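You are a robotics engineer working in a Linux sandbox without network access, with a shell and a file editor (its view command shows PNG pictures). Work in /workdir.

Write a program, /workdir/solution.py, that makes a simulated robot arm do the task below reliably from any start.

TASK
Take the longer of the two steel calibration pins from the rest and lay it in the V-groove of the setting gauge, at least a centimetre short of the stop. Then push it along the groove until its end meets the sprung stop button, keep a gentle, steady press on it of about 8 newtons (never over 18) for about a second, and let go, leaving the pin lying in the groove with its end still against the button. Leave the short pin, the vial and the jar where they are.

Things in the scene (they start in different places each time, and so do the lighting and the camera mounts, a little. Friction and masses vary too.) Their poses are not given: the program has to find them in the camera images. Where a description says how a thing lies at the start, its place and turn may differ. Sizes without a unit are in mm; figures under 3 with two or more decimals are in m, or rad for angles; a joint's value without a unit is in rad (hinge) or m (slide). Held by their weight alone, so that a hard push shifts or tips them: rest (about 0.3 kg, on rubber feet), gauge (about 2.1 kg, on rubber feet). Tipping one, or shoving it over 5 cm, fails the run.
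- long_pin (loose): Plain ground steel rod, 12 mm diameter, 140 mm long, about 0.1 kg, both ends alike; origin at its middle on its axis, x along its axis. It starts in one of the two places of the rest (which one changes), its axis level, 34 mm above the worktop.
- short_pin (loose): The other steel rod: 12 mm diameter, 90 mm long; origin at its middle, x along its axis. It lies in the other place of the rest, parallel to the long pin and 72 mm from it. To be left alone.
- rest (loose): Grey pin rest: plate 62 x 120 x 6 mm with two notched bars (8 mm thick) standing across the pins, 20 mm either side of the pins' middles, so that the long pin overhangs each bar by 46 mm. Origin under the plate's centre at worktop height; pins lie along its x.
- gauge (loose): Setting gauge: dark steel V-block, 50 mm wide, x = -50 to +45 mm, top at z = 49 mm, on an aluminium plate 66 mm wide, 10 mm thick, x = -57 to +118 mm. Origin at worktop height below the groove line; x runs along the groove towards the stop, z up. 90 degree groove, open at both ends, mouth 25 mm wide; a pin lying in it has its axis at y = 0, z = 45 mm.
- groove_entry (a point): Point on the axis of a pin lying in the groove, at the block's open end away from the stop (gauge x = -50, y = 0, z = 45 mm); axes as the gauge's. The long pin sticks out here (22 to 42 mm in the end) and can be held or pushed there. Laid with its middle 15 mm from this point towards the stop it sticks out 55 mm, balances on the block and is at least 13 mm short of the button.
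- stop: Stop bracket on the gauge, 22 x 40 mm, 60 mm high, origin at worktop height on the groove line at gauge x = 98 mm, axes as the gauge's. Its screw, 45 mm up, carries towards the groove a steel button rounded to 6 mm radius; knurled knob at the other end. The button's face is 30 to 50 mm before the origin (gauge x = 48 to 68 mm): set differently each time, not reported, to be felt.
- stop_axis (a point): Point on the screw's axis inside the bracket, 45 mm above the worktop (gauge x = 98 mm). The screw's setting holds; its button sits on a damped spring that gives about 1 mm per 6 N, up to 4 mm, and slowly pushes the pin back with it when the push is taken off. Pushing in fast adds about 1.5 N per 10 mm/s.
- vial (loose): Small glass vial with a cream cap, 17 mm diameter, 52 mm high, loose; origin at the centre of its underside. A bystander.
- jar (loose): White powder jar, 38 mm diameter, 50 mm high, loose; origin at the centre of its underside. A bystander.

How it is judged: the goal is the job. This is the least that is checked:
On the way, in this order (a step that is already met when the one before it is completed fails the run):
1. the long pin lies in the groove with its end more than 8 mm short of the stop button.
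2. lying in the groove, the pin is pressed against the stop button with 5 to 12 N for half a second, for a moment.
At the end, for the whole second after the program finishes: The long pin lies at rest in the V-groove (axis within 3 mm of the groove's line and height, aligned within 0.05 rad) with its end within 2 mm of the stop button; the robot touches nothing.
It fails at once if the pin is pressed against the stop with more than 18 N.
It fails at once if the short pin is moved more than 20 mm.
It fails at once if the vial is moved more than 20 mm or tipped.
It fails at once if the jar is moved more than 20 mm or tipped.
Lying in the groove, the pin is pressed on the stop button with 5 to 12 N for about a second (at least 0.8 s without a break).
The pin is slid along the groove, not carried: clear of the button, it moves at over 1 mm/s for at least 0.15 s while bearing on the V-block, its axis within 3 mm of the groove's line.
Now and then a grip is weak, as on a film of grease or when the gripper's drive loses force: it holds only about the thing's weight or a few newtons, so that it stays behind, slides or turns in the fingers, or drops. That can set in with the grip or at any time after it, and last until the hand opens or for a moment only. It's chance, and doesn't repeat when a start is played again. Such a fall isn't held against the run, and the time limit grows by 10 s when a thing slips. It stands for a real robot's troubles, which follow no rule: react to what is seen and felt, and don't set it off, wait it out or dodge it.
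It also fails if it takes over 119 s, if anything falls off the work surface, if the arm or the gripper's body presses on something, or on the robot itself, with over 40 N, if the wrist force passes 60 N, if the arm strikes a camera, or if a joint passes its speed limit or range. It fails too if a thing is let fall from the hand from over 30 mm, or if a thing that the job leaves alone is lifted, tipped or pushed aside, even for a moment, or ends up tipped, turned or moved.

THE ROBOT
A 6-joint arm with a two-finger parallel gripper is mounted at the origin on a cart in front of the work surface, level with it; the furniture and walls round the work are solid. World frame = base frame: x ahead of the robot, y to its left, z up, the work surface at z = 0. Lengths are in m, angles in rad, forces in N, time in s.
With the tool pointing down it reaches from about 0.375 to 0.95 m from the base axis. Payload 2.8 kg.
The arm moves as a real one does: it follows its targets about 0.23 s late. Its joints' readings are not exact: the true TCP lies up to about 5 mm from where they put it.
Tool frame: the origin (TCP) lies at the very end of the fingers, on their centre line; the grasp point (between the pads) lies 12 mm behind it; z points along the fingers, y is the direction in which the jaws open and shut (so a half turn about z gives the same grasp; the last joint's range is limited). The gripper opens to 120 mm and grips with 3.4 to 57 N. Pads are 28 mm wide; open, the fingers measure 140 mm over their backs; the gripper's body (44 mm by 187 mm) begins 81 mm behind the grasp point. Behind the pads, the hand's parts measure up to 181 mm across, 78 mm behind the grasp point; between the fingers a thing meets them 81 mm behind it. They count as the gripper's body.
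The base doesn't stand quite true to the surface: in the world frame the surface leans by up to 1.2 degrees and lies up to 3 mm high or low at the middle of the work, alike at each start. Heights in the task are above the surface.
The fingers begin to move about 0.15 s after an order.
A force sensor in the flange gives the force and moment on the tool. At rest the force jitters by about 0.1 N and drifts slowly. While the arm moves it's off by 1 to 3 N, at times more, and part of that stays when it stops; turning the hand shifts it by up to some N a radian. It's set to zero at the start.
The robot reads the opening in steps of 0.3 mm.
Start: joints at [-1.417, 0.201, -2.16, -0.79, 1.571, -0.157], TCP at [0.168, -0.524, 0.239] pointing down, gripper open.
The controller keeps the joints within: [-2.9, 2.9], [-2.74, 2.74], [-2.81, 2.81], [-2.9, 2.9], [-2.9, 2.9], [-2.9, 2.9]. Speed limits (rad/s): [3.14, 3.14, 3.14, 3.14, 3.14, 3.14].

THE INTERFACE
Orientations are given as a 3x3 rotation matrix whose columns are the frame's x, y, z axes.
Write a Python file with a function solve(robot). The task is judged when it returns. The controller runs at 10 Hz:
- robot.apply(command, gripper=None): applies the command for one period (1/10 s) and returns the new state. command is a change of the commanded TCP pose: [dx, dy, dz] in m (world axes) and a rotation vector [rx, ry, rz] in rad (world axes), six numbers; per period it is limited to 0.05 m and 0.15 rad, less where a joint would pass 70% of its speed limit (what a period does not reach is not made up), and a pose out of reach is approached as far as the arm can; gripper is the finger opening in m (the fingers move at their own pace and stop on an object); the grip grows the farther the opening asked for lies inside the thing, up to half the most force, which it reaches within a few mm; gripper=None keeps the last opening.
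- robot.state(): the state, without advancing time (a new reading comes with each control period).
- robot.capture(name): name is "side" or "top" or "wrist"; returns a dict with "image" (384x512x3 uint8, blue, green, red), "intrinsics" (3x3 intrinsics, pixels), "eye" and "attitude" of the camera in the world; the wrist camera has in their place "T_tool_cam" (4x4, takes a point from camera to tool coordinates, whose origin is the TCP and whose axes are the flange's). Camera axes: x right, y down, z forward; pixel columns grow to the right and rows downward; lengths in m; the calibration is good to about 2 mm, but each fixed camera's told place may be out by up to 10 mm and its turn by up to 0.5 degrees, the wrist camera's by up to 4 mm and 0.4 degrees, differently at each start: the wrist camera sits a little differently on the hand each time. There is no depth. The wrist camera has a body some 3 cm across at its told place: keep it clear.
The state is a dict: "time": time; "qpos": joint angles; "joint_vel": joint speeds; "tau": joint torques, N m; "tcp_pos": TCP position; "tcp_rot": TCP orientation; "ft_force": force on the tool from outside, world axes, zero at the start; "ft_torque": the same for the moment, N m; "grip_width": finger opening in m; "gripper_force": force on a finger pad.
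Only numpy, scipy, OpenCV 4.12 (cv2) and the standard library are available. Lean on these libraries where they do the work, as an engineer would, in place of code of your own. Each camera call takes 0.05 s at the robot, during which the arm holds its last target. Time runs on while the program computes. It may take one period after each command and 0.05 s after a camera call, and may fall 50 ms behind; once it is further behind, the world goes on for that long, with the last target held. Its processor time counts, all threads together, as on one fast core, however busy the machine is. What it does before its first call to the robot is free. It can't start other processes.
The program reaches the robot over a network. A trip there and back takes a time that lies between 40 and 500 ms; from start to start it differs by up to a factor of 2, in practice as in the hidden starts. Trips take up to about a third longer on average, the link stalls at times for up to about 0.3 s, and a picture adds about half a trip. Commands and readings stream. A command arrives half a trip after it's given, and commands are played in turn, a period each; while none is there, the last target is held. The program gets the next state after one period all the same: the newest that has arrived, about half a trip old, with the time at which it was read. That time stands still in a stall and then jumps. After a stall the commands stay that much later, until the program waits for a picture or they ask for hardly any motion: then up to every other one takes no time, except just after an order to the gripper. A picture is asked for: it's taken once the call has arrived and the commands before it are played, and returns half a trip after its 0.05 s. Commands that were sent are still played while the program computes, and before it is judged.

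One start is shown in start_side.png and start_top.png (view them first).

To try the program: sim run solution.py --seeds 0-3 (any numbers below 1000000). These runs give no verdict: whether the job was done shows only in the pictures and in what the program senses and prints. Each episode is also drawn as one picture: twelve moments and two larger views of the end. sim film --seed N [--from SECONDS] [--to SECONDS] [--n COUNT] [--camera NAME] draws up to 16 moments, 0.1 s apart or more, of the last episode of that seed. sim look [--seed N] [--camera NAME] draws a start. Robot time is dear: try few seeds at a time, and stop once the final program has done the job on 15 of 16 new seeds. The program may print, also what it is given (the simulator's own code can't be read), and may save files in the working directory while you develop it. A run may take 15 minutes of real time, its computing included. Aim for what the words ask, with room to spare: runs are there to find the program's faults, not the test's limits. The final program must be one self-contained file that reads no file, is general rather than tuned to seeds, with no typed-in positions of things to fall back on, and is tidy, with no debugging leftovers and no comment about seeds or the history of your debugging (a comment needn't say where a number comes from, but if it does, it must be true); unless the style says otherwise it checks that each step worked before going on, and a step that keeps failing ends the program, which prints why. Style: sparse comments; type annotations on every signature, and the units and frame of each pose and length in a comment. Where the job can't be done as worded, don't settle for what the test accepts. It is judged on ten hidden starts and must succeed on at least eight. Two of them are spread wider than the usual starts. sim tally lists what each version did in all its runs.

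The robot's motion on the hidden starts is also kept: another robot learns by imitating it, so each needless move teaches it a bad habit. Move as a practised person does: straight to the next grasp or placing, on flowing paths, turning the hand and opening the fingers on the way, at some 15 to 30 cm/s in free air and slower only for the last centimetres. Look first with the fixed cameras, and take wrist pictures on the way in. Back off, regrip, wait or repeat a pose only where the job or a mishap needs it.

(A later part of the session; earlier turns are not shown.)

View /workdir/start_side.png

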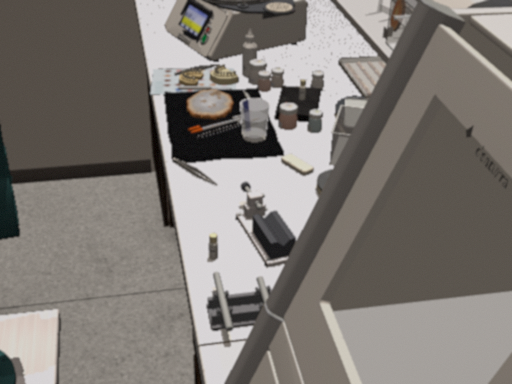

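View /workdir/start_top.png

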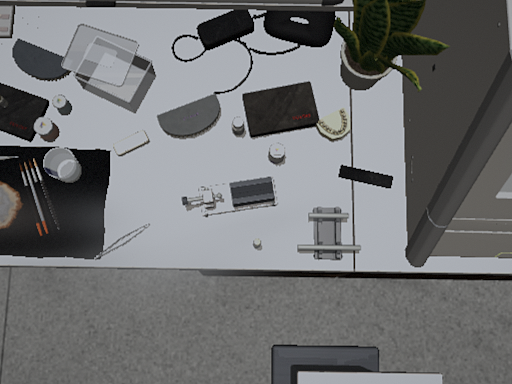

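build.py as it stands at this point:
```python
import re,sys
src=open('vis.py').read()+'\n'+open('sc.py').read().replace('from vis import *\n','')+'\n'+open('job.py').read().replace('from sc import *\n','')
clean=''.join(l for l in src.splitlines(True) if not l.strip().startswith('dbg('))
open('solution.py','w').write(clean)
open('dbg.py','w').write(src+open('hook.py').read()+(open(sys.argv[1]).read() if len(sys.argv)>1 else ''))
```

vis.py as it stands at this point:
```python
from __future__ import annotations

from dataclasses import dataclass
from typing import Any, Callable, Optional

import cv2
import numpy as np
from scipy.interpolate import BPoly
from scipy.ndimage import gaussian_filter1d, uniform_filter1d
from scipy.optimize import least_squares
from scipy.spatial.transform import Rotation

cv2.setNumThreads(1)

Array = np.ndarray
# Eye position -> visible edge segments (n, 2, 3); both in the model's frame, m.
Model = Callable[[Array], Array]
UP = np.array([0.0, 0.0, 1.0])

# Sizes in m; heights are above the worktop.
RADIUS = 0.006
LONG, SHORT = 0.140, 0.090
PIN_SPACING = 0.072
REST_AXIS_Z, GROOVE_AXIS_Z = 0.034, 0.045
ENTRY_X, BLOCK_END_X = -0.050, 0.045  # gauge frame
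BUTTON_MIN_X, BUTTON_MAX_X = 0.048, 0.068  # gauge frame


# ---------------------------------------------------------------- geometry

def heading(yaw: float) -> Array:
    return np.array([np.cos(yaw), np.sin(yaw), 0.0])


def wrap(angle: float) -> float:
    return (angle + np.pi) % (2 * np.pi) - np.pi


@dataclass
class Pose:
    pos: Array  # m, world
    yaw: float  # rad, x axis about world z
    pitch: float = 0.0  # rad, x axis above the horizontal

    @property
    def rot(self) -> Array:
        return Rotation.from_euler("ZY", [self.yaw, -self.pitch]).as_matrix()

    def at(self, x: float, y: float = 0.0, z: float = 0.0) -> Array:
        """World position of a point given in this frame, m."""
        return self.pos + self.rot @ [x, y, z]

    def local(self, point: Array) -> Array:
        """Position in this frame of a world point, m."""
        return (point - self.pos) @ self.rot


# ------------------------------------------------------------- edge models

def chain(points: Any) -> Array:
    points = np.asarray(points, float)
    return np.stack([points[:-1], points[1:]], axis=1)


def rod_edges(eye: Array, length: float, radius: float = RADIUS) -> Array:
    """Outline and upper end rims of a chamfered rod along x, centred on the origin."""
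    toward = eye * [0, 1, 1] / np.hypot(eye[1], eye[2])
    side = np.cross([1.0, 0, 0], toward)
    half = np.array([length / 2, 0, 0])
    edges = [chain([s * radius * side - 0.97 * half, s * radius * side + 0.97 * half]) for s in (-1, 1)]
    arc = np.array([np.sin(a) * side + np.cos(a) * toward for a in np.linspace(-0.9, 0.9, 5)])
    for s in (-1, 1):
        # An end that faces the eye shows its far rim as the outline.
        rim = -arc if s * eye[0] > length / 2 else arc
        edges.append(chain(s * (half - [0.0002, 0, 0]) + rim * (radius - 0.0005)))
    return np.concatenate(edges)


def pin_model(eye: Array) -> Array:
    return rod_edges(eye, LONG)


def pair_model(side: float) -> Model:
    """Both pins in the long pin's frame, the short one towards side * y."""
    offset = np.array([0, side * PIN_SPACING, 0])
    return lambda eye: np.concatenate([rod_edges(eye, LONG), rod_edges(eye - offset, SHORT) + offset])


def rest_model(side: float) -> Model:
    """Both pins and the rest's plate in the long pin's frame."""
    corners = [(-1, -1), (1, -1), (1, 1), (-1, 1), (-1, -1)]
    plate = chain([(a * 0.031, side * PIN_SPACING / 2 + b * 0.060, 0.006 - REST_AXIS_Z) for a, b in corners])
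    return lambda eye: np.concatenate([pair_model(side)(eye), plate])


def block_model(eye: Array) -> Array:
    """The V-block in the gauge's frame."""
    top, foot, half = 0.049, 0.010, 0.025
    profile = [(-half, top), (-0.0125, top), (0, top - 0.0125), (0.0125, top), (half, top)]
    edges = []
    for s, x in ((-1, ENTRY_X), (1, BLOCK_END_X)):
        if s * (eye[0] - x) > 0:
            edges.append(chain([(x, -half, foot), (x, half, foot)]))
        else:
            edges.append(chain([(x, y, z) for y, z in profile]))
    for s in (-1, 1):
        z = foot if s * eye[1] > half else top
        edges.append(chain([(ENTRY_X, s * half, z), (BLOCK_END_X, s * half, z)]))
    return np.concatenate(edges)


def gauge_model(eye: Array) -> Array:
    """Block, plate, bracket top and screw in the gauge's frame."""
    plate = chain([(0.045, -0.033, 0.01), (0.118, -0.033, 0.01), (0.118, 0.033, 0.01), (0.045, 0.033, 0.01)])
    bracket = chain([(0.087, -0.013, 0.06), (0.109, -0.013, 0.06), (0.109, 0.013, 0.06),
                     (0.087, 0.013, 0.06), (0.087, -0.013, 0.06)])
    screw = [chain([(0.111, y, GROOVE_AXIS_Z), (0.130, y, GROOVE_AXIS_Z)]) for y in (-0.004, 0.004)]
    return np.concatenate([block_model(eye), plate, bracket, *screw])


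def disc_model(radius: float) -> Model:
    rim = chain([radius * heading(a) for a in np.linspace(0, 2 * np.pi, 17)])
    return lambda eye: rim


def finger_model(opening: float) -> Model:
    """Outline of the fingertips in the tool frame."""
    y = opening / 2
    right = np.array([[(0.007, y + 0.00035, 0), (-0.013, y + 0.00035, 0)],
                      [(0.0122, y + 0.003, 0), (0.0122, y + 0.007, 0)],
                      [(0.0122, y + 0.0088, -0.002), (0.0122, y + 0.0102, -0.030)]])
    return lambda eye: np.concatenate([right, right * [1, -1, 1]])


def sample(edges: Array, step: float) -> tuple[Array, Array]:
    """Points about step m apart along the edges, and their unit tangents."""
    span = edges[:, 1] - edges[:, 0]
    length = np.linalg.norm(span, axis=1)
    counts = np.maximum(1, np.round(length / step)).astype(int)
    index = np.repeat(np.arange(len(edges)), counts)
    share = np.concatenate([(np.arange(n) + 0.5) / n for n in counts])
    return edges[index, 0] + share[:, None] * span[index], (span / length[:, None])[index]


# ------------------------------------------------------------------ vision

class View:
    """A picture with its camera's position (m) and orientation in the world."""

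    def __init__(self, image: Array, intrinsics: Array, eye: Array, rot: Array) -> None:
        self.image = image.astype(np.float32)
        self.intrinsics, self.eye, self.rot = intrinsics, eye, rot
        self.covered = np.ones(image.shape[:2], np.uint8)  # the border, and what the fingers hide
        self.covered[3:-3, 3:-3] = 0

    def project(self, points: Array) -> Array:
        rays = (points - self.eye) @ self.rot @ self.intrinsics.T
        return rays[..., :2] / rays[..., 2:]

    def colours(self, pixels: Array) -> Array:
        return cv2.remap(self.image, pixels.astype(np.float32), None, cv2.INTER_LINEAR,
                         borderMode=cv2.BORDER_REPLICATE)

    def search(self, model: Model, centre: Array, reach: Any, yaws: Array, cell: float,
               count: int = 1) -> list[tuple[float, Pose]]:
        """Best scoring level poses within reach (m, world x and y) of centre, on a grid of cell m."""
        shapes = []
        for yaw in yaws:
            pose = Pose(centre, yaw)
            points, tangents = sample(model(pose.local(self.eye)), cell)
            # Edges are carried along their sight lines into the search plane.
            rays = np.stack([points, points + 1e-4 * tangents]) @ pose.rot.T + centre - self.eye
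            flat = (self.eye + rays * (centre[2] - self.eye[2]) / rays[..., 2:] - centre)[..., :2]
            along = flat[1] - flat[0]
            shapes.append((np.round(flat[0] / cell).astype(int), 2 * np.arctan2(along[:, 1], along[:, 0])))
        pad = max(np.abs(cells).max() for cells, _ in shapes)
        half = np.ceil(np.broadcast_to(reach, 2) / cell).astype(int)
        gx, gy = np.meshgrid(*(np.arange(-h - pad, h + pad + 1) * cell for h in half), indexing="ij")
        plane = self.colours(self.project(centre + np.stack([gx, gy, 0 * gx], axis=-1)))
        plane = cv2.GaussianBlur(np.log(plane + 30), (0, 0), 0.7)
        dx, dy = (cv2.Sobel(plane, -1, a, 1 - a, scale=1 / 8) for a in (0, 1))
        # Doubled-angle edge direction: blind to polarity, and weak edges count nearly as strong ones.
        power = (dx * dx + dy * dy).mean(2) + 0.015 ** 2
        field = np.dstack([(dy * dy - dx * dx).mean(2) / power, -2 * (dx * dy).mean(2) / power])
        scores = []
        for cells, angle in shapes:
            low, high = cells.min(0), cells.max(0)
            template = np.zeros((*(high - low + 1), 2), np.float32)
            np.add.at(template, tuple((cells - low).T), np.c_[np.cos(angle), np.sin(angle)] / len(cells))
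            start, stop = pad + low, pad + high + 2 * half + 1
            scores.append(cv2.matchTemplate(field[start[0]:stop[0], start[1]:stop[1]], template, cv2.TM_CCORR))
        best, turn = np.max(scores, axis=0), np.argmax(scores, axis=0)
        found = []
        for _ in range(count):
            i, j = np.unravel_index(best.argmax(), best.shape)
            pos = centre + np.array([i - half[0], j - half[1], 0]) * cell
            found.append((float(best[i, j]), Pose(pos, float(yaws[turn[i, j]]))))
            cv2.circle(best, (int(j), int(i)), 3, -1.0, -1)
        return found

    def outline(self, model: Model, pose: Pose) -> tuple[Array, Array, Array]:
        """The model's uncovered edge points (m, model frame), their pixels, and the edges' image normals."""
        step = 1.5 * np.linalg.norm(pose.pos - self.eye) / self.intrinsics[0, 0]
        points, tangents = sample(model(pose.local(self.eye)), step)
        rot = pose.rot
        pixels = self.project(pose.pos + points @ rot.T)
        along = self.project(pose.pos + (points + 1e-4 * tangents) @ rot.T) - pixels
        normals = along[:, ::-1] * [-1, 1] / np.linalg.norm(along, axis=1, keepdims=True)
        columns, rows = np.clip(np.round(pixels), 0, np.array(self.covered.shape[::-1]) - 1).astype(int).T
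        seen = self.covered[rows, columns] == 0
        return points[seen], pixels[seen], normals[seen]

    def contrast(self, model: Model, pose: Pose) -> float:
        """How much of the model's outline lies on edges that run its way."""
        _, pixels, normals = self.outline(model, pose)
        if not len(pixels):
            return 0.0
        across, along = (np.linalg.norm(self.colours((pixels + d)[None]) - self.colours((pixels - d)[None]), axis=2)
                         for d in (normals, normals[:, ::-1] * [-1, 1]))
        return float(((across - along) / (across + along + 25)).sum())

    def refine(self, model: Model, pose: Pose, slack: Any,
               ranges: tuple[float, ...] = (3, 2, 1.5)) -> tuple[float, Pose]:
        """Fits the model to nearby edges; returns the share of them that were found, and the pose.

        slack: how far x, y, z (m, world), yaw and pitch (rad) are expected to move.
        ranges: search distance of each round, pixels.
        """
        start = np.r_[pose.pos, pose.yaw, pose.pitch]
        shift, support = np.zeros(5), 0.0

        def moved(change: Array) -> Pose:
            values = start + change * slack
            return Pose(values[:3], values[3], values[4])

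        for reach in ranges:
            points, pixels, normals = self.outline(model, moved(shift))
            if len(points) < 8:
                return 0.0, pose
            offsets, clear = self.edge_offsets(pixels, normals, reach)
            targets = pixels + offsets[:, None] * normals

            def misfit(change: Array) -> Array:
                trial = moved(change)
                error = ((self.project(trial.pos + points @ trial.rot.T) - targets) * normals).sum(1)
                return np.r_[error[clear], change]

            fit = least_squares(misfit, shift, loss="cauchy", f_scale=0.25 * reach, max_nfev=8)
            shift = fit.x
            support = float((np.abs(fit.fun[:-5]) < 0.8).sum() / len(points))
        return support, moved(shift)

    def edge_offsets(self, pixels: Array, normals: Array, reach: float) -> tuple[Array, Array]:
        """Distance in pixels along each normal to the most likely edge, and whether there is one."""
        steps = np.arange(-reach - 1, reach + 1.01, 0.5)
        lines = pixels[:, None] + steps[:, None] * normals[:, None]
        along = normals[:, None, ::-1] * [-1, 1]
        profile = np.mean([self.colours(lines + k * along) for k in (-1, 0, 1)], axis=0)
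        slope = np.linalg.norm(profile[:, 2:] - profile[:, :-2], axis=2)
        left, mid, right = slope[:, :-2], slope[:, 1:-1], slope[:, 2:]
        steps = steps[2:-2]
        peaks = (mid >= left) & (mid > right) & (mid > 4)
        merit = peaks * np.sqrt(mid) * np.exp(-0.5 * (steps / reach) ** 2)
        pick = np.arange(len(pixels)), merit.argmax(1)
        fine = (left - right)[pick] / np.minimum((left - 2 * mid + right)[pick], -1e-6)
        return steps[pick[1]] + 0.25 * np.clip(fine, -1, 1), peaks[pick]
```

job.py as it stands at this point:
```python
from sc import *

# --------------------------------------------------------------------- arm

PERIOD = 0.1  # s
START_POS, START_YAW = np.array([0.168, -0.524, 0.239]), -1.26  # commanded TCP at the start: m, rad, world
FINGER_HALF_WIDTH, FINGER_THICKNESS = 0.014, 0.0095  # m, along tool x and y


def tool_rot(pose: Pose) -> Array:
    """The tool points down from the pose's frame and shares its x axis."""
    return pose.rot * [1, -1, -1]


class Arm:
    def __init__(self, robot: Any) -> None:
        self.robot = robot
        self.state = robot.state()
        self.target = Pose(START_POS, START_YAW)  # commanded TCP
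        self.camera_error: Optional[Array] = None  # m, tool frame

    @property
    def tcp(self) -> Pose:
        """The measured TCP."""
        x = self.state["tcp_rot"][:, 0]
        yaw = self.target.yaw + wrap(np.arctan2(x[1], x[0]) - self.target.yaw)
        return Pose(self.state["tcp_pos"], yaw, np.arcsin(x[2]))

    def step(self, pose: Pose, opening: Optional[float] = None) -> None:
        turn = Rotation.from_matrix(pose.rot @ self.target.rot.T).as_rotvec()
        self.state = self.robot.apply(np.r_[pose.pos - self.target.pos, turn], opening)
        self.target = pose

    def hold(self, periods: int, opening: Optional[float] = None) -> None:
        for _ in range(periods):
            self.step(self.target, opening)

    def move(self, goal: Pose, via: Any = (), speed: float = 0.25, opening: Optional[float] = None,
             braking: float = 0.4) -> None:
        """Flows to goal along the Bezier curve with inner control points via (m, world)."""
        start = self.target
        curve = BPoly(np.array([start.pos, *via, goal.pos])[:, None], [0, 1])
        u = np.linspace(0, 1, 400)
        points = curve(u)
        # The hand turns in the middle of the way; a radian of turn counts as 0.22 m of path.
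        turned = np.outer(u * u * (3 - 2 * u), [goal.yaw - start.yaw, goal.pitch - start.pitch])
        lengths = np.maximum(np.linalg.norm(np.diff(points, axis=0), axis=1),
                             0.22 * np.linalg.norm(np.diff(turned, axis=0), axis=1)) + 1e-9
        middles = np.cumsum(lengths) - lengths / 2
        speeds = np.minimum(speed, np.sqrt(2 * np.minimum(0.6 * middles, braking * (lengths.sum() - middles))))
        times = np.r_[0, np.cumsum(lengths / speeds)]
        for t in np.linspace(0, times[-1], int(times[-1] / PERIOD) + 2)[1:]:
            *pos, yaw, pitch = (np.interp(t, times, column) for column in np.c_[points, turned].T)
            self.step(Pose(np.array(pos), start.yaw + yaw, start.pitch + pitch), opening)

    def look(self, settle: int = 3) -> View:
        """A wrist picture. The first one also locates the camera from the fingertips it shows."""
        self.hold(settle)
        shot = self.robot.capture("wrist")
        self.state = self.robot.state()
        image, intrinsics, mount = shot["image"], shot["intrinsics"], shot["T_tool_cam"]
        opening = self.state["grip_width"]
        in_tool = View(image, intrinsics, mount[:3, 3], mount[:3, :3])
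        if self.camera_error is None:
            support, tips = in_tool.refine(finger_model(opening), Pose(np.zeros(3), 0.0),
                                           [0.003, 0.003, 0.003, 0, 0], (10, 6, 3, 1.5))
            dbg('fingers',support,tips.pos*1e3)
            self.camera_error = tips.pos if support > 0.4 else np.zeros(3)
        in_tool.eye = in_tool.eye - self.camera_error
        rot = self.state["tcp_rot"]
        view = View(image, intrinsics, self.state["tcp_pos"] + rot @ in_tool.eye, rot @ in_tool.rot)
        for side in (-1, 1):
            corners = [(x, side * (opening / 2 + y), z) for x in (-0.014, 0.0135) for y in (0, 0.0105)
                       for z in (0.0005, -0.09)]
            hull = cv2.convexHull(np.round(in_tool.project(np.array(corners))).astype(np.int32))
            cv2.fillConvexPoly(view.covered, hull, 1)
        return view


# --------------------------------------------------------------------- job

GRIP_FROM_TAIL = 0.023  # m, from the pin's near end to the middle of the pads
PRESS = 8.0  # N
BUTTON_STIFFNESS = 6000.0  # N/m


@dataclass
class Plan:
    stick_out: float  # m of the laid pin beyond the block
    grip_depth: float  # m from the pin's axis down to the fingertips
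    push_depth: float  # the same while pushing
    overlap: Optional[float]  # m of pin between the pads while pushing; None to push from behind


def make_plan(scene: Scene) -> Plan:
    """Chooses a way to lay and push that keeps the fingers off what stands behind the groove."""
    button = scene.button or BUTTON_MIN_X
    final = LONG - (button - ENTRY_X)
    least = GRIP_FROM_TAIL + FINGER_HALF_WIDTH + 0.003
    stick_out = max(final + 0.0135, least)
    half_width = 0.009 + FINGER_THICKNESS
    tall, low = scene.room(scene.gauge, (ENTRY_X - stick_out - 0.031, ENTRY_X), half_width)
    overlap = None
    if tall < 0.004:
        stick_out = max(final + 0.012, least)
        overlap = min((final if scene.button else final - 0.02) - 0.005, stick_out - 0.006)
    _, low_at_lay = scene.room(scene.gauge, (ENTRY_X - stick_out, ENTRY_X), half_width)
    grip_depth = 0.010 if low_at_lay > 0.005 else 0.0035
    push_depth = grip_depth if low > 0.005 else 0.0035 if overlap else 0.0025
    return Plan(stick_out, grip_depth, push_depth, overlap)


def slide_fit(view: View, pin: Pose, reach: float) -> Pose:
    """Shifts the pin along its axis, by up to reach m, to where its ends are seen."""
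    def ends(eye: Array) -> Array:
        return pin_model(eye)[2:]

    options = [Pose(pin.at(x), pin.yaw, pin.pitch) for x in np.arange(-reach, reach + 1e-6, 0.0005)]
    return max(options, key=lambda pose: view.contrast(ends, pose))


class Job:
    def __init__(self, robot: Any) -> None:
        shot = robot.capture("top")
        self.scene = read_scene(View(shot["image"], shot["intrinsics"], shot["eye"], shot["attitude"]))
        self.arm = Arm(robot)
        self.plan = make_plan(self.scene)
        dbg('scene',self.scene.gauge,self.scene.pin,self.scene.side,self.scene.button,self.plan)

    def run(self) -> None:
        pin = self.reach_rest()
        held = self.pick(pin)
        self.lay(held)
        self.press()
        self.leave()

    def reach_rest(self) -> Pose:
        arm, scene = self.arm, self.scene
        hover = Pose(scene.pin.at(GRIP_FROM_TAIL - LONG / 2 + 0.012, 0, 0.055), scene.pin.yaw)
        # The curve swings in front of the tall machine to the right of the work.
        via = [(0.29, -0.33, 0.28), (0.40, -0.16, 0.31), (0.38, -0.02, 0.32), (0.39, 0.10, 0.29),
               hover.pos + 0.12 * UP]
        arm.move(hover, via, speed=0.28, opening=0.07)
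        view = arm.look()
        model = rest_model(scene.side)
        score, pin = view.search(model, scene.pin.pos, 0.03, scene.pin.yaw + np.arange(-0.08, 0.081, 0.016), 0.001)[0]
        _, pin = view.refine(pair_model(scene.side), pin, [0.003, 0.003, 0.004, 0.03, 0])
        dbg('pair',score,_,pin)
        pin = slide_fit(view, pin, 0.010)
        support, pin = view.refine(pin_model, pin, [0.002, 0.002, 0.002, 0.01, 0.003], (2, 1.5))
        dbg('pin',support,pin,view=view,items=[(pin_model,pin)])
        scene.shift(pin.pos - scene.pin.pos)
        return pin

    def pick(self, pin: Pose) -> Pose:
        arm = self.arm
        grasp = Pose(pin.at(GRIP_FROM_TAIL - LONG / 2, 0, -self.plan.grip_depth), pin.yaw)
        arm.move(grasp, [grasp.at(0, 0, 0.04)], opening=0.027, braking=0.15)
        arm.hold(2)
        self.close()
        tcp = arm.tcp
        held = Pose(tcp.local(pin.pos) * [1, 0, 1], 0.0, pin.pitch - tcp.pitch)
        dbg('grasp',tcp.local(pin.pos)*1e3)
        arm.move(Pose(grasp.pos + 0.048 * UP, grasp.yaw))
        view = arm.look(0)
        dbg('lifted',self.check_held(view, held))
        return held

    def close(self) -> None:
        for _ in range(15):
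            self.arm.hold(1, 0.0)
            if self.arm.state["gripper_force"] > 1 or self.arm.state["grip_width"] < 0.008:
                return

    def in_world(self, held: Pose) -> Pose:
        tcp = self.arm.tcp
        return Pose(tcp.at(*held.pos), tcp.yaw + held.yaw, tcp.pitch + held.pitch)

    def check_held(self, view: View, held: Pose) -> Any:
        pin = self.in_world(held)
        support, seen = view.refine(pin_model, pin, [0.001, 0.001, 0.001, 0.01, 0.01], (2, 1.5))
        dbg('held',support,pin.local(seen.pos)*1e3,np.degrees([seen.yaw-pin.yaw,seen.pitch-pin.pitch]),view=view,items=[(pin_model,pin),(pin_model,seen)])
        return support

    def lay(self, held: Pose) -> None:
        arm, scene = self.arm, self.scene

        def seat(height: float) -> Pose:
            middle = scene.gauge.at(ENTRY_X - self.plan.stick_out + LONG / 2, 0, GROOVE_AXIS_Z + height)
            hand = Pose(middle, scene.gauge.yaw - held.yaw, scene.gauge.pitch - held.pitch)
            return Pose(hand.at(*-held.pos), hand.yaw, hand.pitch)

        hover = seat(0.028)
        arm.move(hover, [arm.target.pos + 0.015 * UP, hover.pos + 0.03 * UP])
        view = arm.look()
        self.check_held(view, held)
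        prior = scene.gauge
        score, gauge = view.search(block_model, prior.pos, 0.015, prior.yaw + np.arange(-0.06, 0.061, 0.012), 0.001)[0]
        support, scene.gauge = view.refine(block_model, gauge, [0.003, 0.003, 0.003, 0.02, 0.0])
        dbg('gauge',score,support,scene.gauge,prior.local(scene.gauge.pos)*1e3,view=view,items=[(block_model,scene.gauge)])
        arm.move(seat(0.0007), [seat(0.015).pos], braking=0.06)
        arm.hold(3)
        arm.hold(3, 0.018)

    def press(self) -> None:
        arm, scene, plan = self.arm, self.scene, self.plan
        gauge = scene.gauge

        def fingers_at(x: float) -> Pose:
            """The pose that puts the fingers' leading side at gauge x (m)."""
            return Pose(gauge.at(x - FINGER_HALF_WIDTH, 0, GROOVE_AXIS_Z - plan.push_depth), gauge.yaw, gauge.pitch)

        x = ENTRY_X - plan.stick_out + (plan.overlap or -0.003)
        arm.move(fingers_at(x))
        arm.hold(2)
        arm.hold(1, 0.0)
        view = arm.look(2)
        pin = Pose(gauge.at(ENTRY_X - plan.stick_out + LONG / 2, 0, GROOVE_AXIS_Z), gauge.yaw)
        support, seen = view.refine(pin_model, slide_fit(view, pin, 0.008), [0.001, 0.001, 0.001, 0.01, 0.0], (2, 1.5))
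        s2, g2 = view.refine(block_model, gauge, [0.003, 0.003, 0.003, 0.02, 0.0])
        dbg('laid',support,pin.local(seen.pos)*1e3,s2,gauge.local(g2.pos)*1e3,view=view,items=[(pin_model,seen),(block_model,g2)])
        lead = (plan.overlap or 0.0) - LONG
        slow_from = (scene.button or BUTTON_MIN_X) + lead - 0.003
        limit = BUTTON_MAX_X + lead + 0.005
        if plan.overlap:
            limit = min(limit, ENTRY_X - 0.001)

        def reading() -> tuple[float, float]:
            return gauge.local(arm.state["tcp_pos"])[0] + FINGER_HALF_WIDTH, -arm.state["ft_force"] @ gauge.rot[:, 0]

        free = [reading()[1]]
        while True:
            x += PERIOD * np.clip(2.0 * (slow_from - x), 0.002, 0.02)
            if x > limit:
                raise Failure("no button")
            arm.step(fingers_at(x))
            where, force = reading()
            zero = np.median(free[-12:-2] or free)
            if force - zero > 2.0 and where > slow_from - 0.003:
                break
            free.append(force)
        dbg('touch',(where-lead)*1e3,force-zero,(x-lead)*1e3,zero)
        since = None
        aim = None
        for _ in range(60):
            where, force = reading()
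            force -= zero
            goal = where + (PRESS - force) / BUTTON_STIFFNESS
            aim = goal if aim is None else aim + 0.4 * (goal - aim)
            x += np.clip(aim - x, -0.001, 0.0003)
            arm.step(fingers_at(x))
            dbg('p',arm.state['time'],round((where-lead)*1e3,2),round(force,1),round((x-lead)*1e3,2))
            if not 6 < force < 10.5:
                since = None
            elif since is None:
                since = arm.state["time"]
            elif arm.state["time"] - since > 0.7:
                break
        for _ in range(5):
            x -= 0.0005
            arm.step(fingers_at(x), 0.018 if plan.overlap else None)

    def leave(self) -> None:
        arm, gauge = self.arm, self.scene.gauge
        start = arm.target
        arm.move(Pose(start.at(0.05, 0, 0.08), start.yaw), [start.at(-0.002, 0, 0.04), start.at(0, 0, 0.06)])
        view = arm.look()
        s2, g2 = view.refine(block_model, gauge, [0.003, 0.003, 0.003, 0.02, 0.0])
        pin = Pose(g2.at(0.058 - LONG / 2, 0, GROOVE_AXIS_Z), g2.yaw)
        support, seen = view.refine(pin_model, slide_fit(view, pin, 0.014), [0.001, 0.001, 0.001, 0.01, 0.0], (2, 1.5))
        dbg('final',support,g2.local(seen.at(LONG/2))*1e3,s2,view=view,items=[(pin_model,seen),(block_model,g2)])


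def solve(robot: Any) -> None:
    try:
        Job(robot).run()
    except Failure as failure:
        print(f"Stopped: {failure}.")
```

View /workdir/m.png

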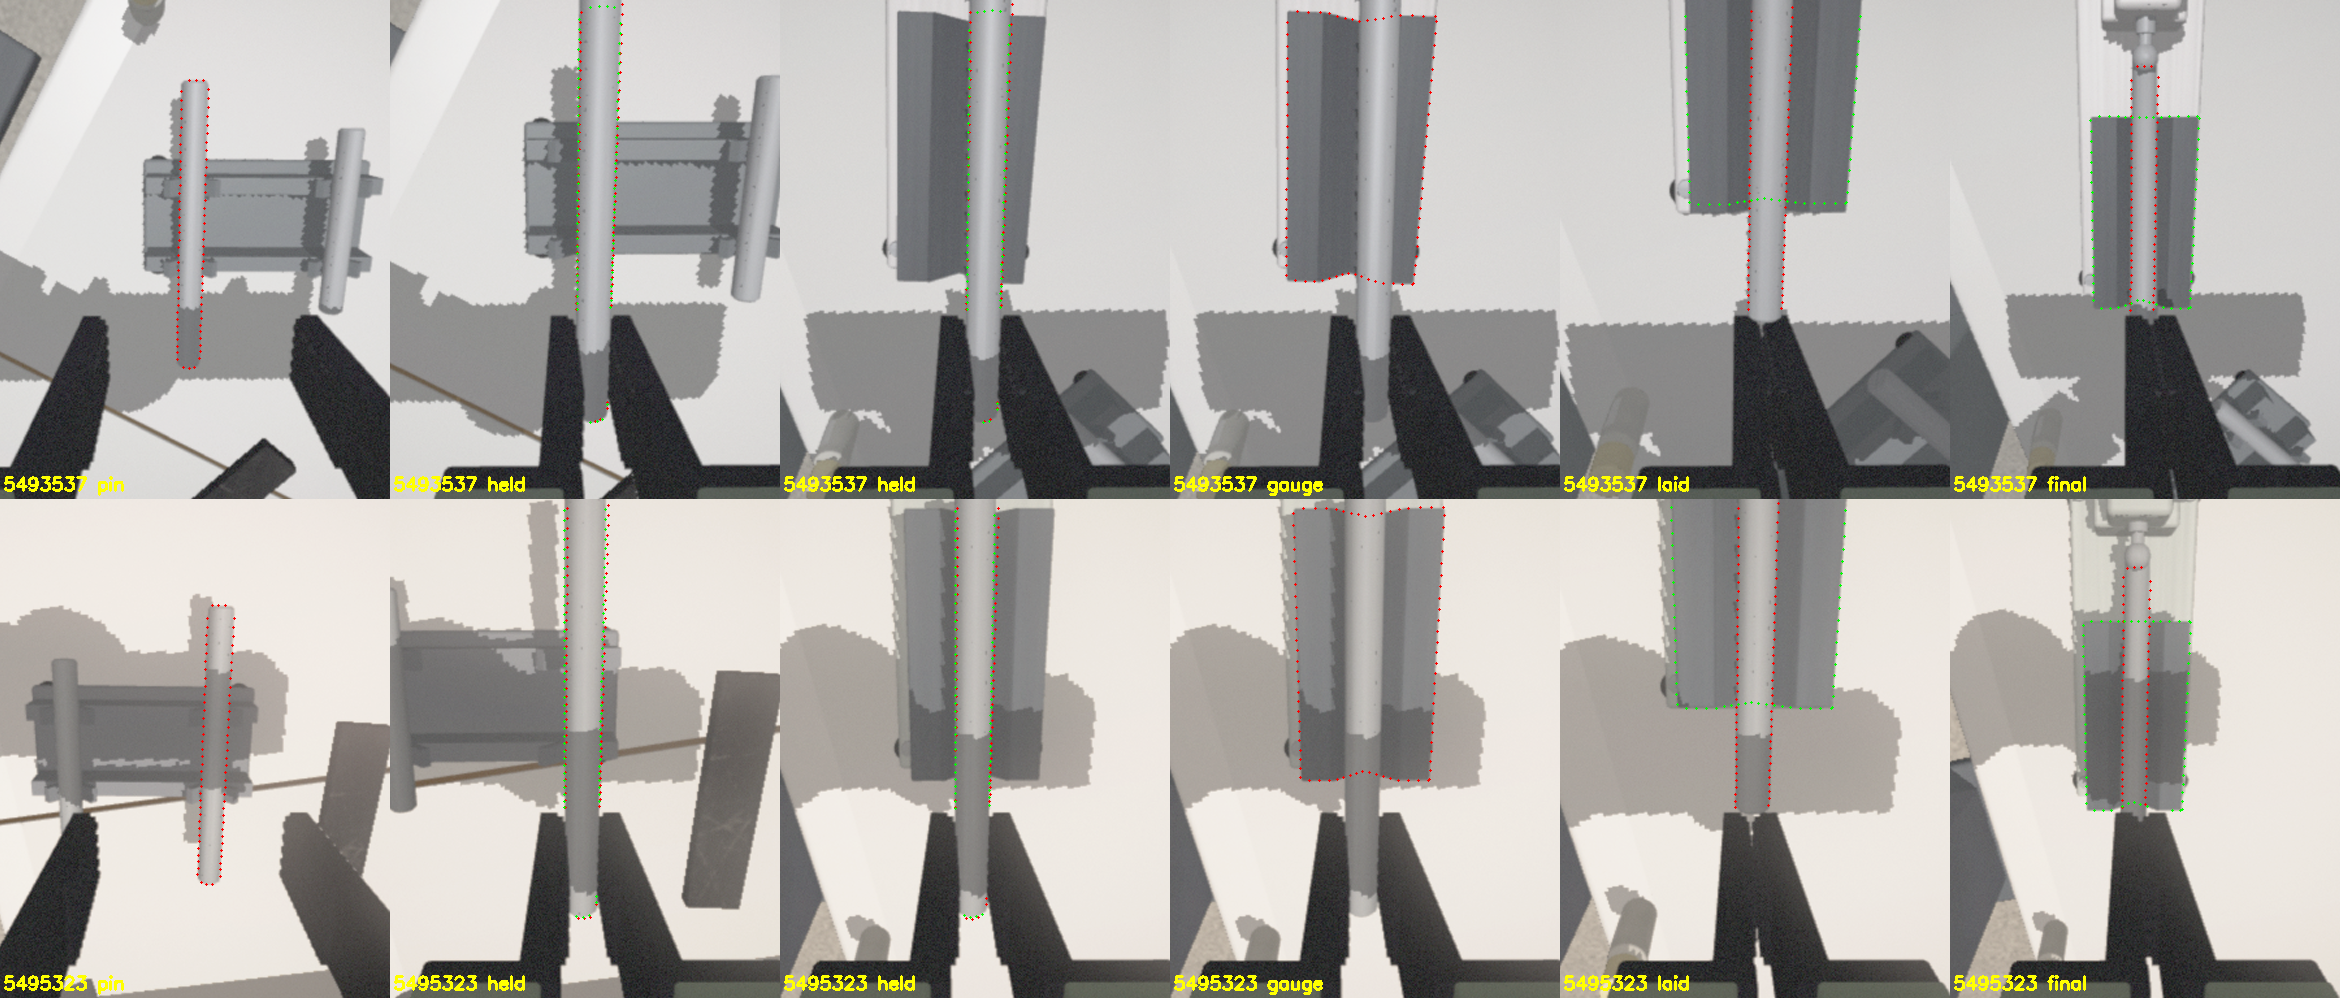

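```bash
cd /workdir; python - <<'E'
s=open('vis.py').read()
a=s.index('            def misfit');b=s.index('        return support, moved(shift)')
s=s[:a]+'''            def errors(change: Array) -> Array:
                trial = moved(change)
                return ((self.project(trial.pos + points @ trial.rot.T) - targets) * normals).sum(1)[clear]

            def misfit(change: Array) -> Array:
                # Stray edges count for little; the expected slack counts in full.
                error = errors(change)
                return np.r_[error / np.sqrt(1 + (error / (0.4 * reach)) ** 2), change]

            shift = least_squares(misfit, shift, max_nfev=8).x
            support = float((np.abs(errors(shift)) < 0.8).sum() / len(points))
'''+s[b:]
open('vis.py','w').write(s)
s=open('job.py').read()
s=s.replace('settle: int = 3','settle: int = 5').replace('view = arm.look(2)','view = arm.look(3)')
s=s.replace('[0.002, 0.002, 0.002, 0.01, 0.003]','[0.002, 0.002, 0.0005, 0.01, 0.0]').replace('[0.001, 0.001, 0.001, 0.01, 0.0]','[0.001, 0.001, 0.0001, 0.01, 0.0]').replace('[0.001, 0.001, 0.001, 0.01, 0.01]','[0.001, 0.001, 0.0001, 0.01, 0.002]')
a=s.index('        free = [reading');b=s.index('        for _ in range(5):\n            x -=')
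s=s[:a]+'''        free = [reading()[1]]
        bias = x - reading()[0]
        while True:
            x += PERIOD * np.clip(3.0 * (slow_from - x), 0.002, 0.02)
            if x > limit:
                raise Failure("no button")
            arm.step(fingers_at(x))
            where, force = reading()
            zero = np.median(free[-12:-2] or free)
            if force - zero > 2.0 and where > slow_from - 0.003:
                break
            free.append(force)
        dbg('touch',(where-lead-(force-zero)/5300)*1e3,force-zero,(x-lead)*1e3,zero,bias*1e3)
        since = None
        aim = None
        trail = [where]
        for _ in range(60):
            where, force = reading()
            force -= zero
            trail.append(where)
            if len(trail) > 4 and np.ptp(trail[-4:]) < 0.00008:
                bias += 0.15 * (x - where - bias)
            goal = where + (PRESS - force) / BUTTON_STIFFNESS
            aim = goal if aim is None else aim + 0.4 * (goal - aim)
            x += np.clip(aim + bias - x, -0.001, 0.0003)
            arm.step(fingers_at(x))
            dbg('p',arm.state['time'],round((where-lead)*1e3,2),round(force,1),round((x-lead)*1e3,2),round(arm.state['ft_force'][2],1))
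            if not 6.5 < force < 10 :
                since = None
            elif since is None:
                since = arm.state["time"]
            elif arm.state["time"] - since > 0.7:
                break
'''+s[b:]
open('job.py','w').write(s)
E
python build.py; sim run dbg.py --seeds 2-9
```

```text
seed 2: ran (27.82 s, 0.76 s of it while the program computed)
  peaks (forces smoothed over 0.04 s; joint_speed as a share of its limit): {'wrist_N': 15.99, 'joint_speed': 0.3}
  printed:
    [0.0/0] scene <[499.1 350.7   0. ] 75.4 0.0> <[491.9 150.2  34. ] 90.8 0.0> -1 0.06126 {'stick_out': 42.2, 'grip_depth': 10.0, 'push_depth': 10.0, 'overlap': None}
    [5.4/44] fingers 0.8507 [-1.9  0.8  0.2]
    [5.4/44] pair 0.5774 0.6752 <[488.4 146.8  31.4] 90.4 0.0>
    [5.4/44] pin 0.6871 <[488.6 146.9  31.4] 90.7 0.0>
    [8.1/64] grasp [46.6 -0.6 10.5]
    [8.8/71] held 0.8208 [-0.3 -0.4  0. ] [0.3 0. ]
    [8.8/71] lifted 0.8208
    [11.2/89] held 0.557 [-0.4  0.2 -0. ] [ 0.1 -0. ]
    [11.2/89] gauge 0.7154 0.9121 <[493.2 347.4   0.4] 75.3 0.0> [-0.5  2.6  3. ]
    [14.8/117] laid 0.6865 [-8.  -0.1 -0. ] 0.9135 [-1.1 -0.3 -0.5]
    [19.3/156] touch 61.45 2.883 63.41 -0.2573 -0.4642
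    [25.6/219] final 0.3246 [64.   0.4 45. ] 0.4741
    d/run_5585785.pkl
seed 3: ran (29.59 s, 0.68 s of it while the program computed)
  peaks (forces smoothed over 0.04 s; joint_speed as a share of its limit): {'wrist_N': 13.81, 'joint_speed': 0.32}
  printed:
    [0.0/0] scene <[564.7 321.2   0. ] 92.3 0.0> <[502.7 126.7  34. ] 86.3 0.0> -1 0.05107 {'stick_out': 52.4, 'grip_depth': 10.0, 'push_depth': 10.0, 'overlap': None}
    [5.3/43] fingers 0.8971 [ 1.3  0.3 -1.9]
    [5.3/43] pair 0.6139 0.7233 <[508.4 132.1  31.3] 86.6 0.0>
    [5.3/43] pin 0.8599 <[508.4 132.2  31.6] 86.6 0.0>
    [8.1/63] grasp [46.6  0.2 10.3]
    [8.8/70] held 0.7314 [0. 0. 0.] [0.2 0. ]
    [8.8/70] lifted 0.7314
    [11.3/88] held 0.5738 [-0.  -0.1 -0. ] [-0.1 -0. ]
    [11.3/88] gauge 0.5673 0.924 <[568.7 328.3  -1.1] 92.4 0.0> [1.7 1.5 1.3]
    [14.7/116] laid 0.6181 [ 7.2  0.1 -0. ] 0.8966 [-0.4  0.4 -0.8]
    [19.6/158] touch 51.78 2.297 53.82 2.332 -0.5571
    [27.4/236] final 0.3185 [68.1 -1.1 45. ] 0.4708
    d/run_5586568.pkl
seed 4: ran (28.17 s, 0.71 s of it while the program computed)
  peaks (forces smoothed over 0.04 s; joint_speed as a share of its limit): {'wrist_N': 13.2, 'joint_speed': 0.41}
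  printed:
    [0.0/0] scene <[565.9 311.3   0. ] 74.4 0.0> <[506.1 155.5  34. ] 121.6 0.0> 1 0.0598 {'stick_out': 43.7, 'grip_depth': 10.0, 'push_depth': 10.0, 'overlap': None}
    [5.7/47] fingers 0.9701 [1.8 0.3 2.9]
    [5.7/47] pair 0.5662 0.7397 <[521.2 151.6  32. ] 122.1 0.0>
    [5.7/47] pin 0.7796 <[522.1 150.2  31.9] 122.1 0.0>
    [8.3/66] grasp [46.9  0.3 10.2]
    [9.0/73] held 0.6271 [-0.2  0.4  0. ] [ 0.4 -0. ]
    [9.0/73] lifted 0.6271
    [11.4/91] held 0.6093 [0.  0.2 0. ] [-0.1  0. ]
    [11.4/91] gauge 0.7565 0.932 <[578.8 309.3  -1.2] 75.3 0.0> [2.4 3.9 1. ]
    [14.8/119] laid 0.7571 [2.5 0.2 0. ] 0.933 [-1.  -0.  -0.7]
    [20.0/166] touch 61.73 2.411 63.55 -1.958 -0.2433
    [26.0/226] final 0.2217 [54.5 -0.3 45. ] 0.4888
    d/run_5586128.pkl
seed 5: ran (31.81 s, 0.68 s of it while the program computed)
  peaks (forces smoothed over 0.04 s; joint_speed as a share of its limit): {'wrist_N': 6.64, 'joint_speed': 0.26}
  printed:
    [0.0/0] scene <[528.2 314.4   0. ] 81.6 0.0> <[596.5 151.4  34. ] 64.0 0.0> 1 0.04851 {'stick_out': 55.0, 'grip_depth': 3.5, 'push_depth': 2.5, 'overlap': None}
    [5.3/43] fingers 0.9191 [3.7 1.2 0.8]
    [5.3/43] pair 0.5323 0.6511 <[611.8 148.1  31.9] 64.2 0.0>
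    [5.3/43] pin 0.8323 <[612.4 149.4  31.6] 64.2 0.0>
    [8.0/63] grasp [46.4 -0.1  3.8]
    [8.7/70] held 0.6455 [-0.1  0.3 -0. ] [ 0.1 -0. ]
    [8.7/70] lifted 0.6455
    [11.0/87] held 0.6388 [-0.1  0.  -0. ] [-0.3  0. ]
    [11.0/87] gauge 0.6166 0.458 <[530.7 314.9  -0.7] 82.2 0.0> [ 0.5 13.7  1.8]
    [14.5/116] laid 0.4618 [-8.6 -0.3  0. ] 0.6188 [-0.8  0.8  2.2]
    Stopped: no button.
    d/run_5592078.pkl
seed 6: ran (28.46 s, 0.65 s of it while the program computed)
  peaks (forces smoothed over 0.04 s; joint_speed as a share of its limit): {'wrist_N': 18.71, 'joint_speed': 0.34}
  printed:
    [0.0/0] scene <[434.2 291.8   0. ] 84.2 0.0> <[567.9 178.8  34. ] 122.1 0.0> 1 0.068 {'stick_out': 40.0, 'grip_depth': 10.0, 'push_depth': 10.0, 'overlap': 17.0}
    [5.6/47] fingers 0.913 [ 0.9  1.4 -2.8]
    [5.6/47] pair 0.5724 0.7538 <[574.8 178.3  32.2] 121.9 0.0>
    [5.6/47] pin 0.8153 <[574.8 178.3  32.2] 121.8 0.0>
    [8.2/66] grasp [46.9  0.4 10.2]
    [8.9/73] held 0.7492 [-0.   0.5 -0. ] [ 0.2 -0. ]
    [8.9/73] lifted 0.7492
    [11.2/91] held 0.5342 [ 0.   0.2 -0. ] [-0.  0.]
    [11.2/91] gauge 0.7315 0.9187 <[442.7 293.4   0.2] 85.3 0.0> [ 2.3 -1.4  1.9]
    [14.5/118] laid 0.6613 [ 0.5 -0.5 -0. ] 0.9492 [-0.6 -0.5 -0.2]
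    [18.6/153] touch 67.47 2.099 69.21 6.774 -0.5051
    [26.4/231] final 0.7857 [67.8  0.  45. ] 0.9302
    d/run_5610943.pkl
seed 7: ran (28.63 s, 0.73 s of it while the program computed)
  peaks (forces smoothed over 0.04 s; joint_speed as a share of its limit): {'wrist_N': 13.21, 'joint_speed': 0.36}
  printed:
    [0.0/0] scene <[591.  295.2   0. ] 80.0 0.0> <[542.7 149.   34. ] 113.2 0.0> 1 0.05489 {'stick_out': 48.6, 'grip_depth': 10.0, 'push_depth': 2.5, 'overlap': None}
    [5.6/46] fingers 0.9559 [ 0.9 -0.8 -1.2]
    [5.6/46] pair 0.6419 0.8142 <[545.6 145.3  32.1] 112.1 0.0>
    [5.6/46] pin 0.8237 <[545.6 145.4  32. ] 112.1 0.0>
    [8.3/66] grasp [46.9  0.2 10.3]
    [9.0/73] held 0.6181 [-0.2  0.2 -0. ] [-0.2 -0. ]
    [9.0/73] lifted 0.6181
    [11.2/89] held 0.6569 [ 0.2  0.3 -0. ] [0.1 0. ]
    [11.2/89] gauge 0.5754 0.9112 <[591.8 293.2  -2.1] 80.4 0.0> [ 1.3  2.4 -0.1]
    [14.8/117] laid 0.7027 [1.8 0.2 0. ] 0.9056 [-0.2 -0.  -0.4]
    [20.0/162] touch 56.24 2.349 58.25 2.679 -0.282
    [26.5/227] final 0.6283 [62.5 -0.9 45. ] 0.5564
    d/run_5612676.pkl
seed 8: ran (26.2 s, 0.77 s of it while the program computed)
  peaks (forces smoothed over 0.04 s; joint_speed as a share of its limit): {'wrist_N': 12.19, 'joint_speed': 0.31}
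  printed:
    [0.0/0] scene <[449.3 291.4   0. ] 76.2 0.0> <[557.5 143.9  34. ] 91.3 0.0> 1 0.068 {'stick_out': 40.0, 'grip_depth': 10.0, 'push_depth': 10.0, 'overlap': 17.0}
    [5.4/44] fingers 0.8529 [-0.  -1.2 -1.5]
    [5.4/44] pair 0.5893 0.7309 <[560.9 146.7  31.8] 91.3 0.0>
    [5.4/44] pin 0.8312 <[560.9 146.7  31.8] 91.3 0.0>
    [8.0/63] grasp [46.6  0.1 10.3]
    [8.6/70] held 0.8149 [0.6 0.  0. ] [0.2 0. ]
    [8.6/70] lifted 0.8149
    [11.0/88] held 0.5687 [ 0.5  0.3 -0. ] [ 0.1 -0. ]
    [11.0/88] gauge 0.7558 0.9121 <[452.7 295.3  -0.4] 74.0 0.0> [1.  0.3 1.8]
    [14.3/115] laid 0.6677 [ 0.  -0.1 -0. ] 0.9574 [-0.6 -0.3 -0.4]
    [18.3/149] touch 67.38 2.173 69.01 -5.743 -0.6381
    [24.1/207] final 0.8811 [66.7 -0.1 45. ] 0.9104
    d/run_5610742.pkl
seed 9: ran (28.62 s, 0.62 s of it while the program computed)
  peaks (forces smoothed over 0.04 s; joint_speed as a share of its limit): {'wrist_N': 16.52, 'joint_speed': 0.27}
  printed:
    [0.0/0] scene <[563.6 366.6   0. ] 98.7 0.0> <[493.6 221.   34. ] 68.2 0.0> -1 0.06341 {'stick_out': 40.1, 'grip_depth': 10.0, 'push_depth': 2.5, 'overlap': None}
    [5.3/43] fingers 0.8603 [ 1.2  1.9 -0.9]
    [5.3/43] pair 0.5155 0.751 <[488.  216.1  33.5] 69.8 0.0>
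    [5.3/43] pin 0.7898 <[488.1 216.2  33.7] 69.8 0.0>
    [8.0/63] grasp [47.3 -0.8 10.6]
    [8.7/70] held 0.9544 [-0.4 -0.3  0. ] [-0.2  0. ]
    [8.7/70] lifted 0.9544
    [11.1/87] held 0.8562 [-0.4 -0.2 -0. ] [-0.2 -0. ]
    [11.1/87] gauge 0.7634 0.9212 <[556.6 362.9   0.2] 99.1 0.0> [1.4 1.3 0.5]
    [14.5/115] laid 0.7197 [ 0.  -0.1  0. ] 0.9343 [-0.4 -0.1 -0.1]
    [19.4/157] touch 64.12 2.393 66.16 -1.128 -0.4023
    [26.5/228] final 0.1783 [65.8 -0.  45. ] 0.4773
    d/run_5619265.pkl
seed 2 drawn, picture: /workdir/pics/film_13_2.png
seed 3 drawn, picture: /workdir/pics/film_13_3.png
seed 4 drawn, picture: /workdir/pics/film_13_4.png
seed 5 drawn, picture: /workdir/pics/film_13_5.png
seed 6 drawn, picture: /workdir/pics/film_13_6.png
seed 7 drawn, picture: /workdir/pics/film_13_7.png
seed 8 drawn, picture: /workdir/pics/film_13_8.png
seed 9 drawn, picture: /workdir/pics/film_13_9.png
8 run
```

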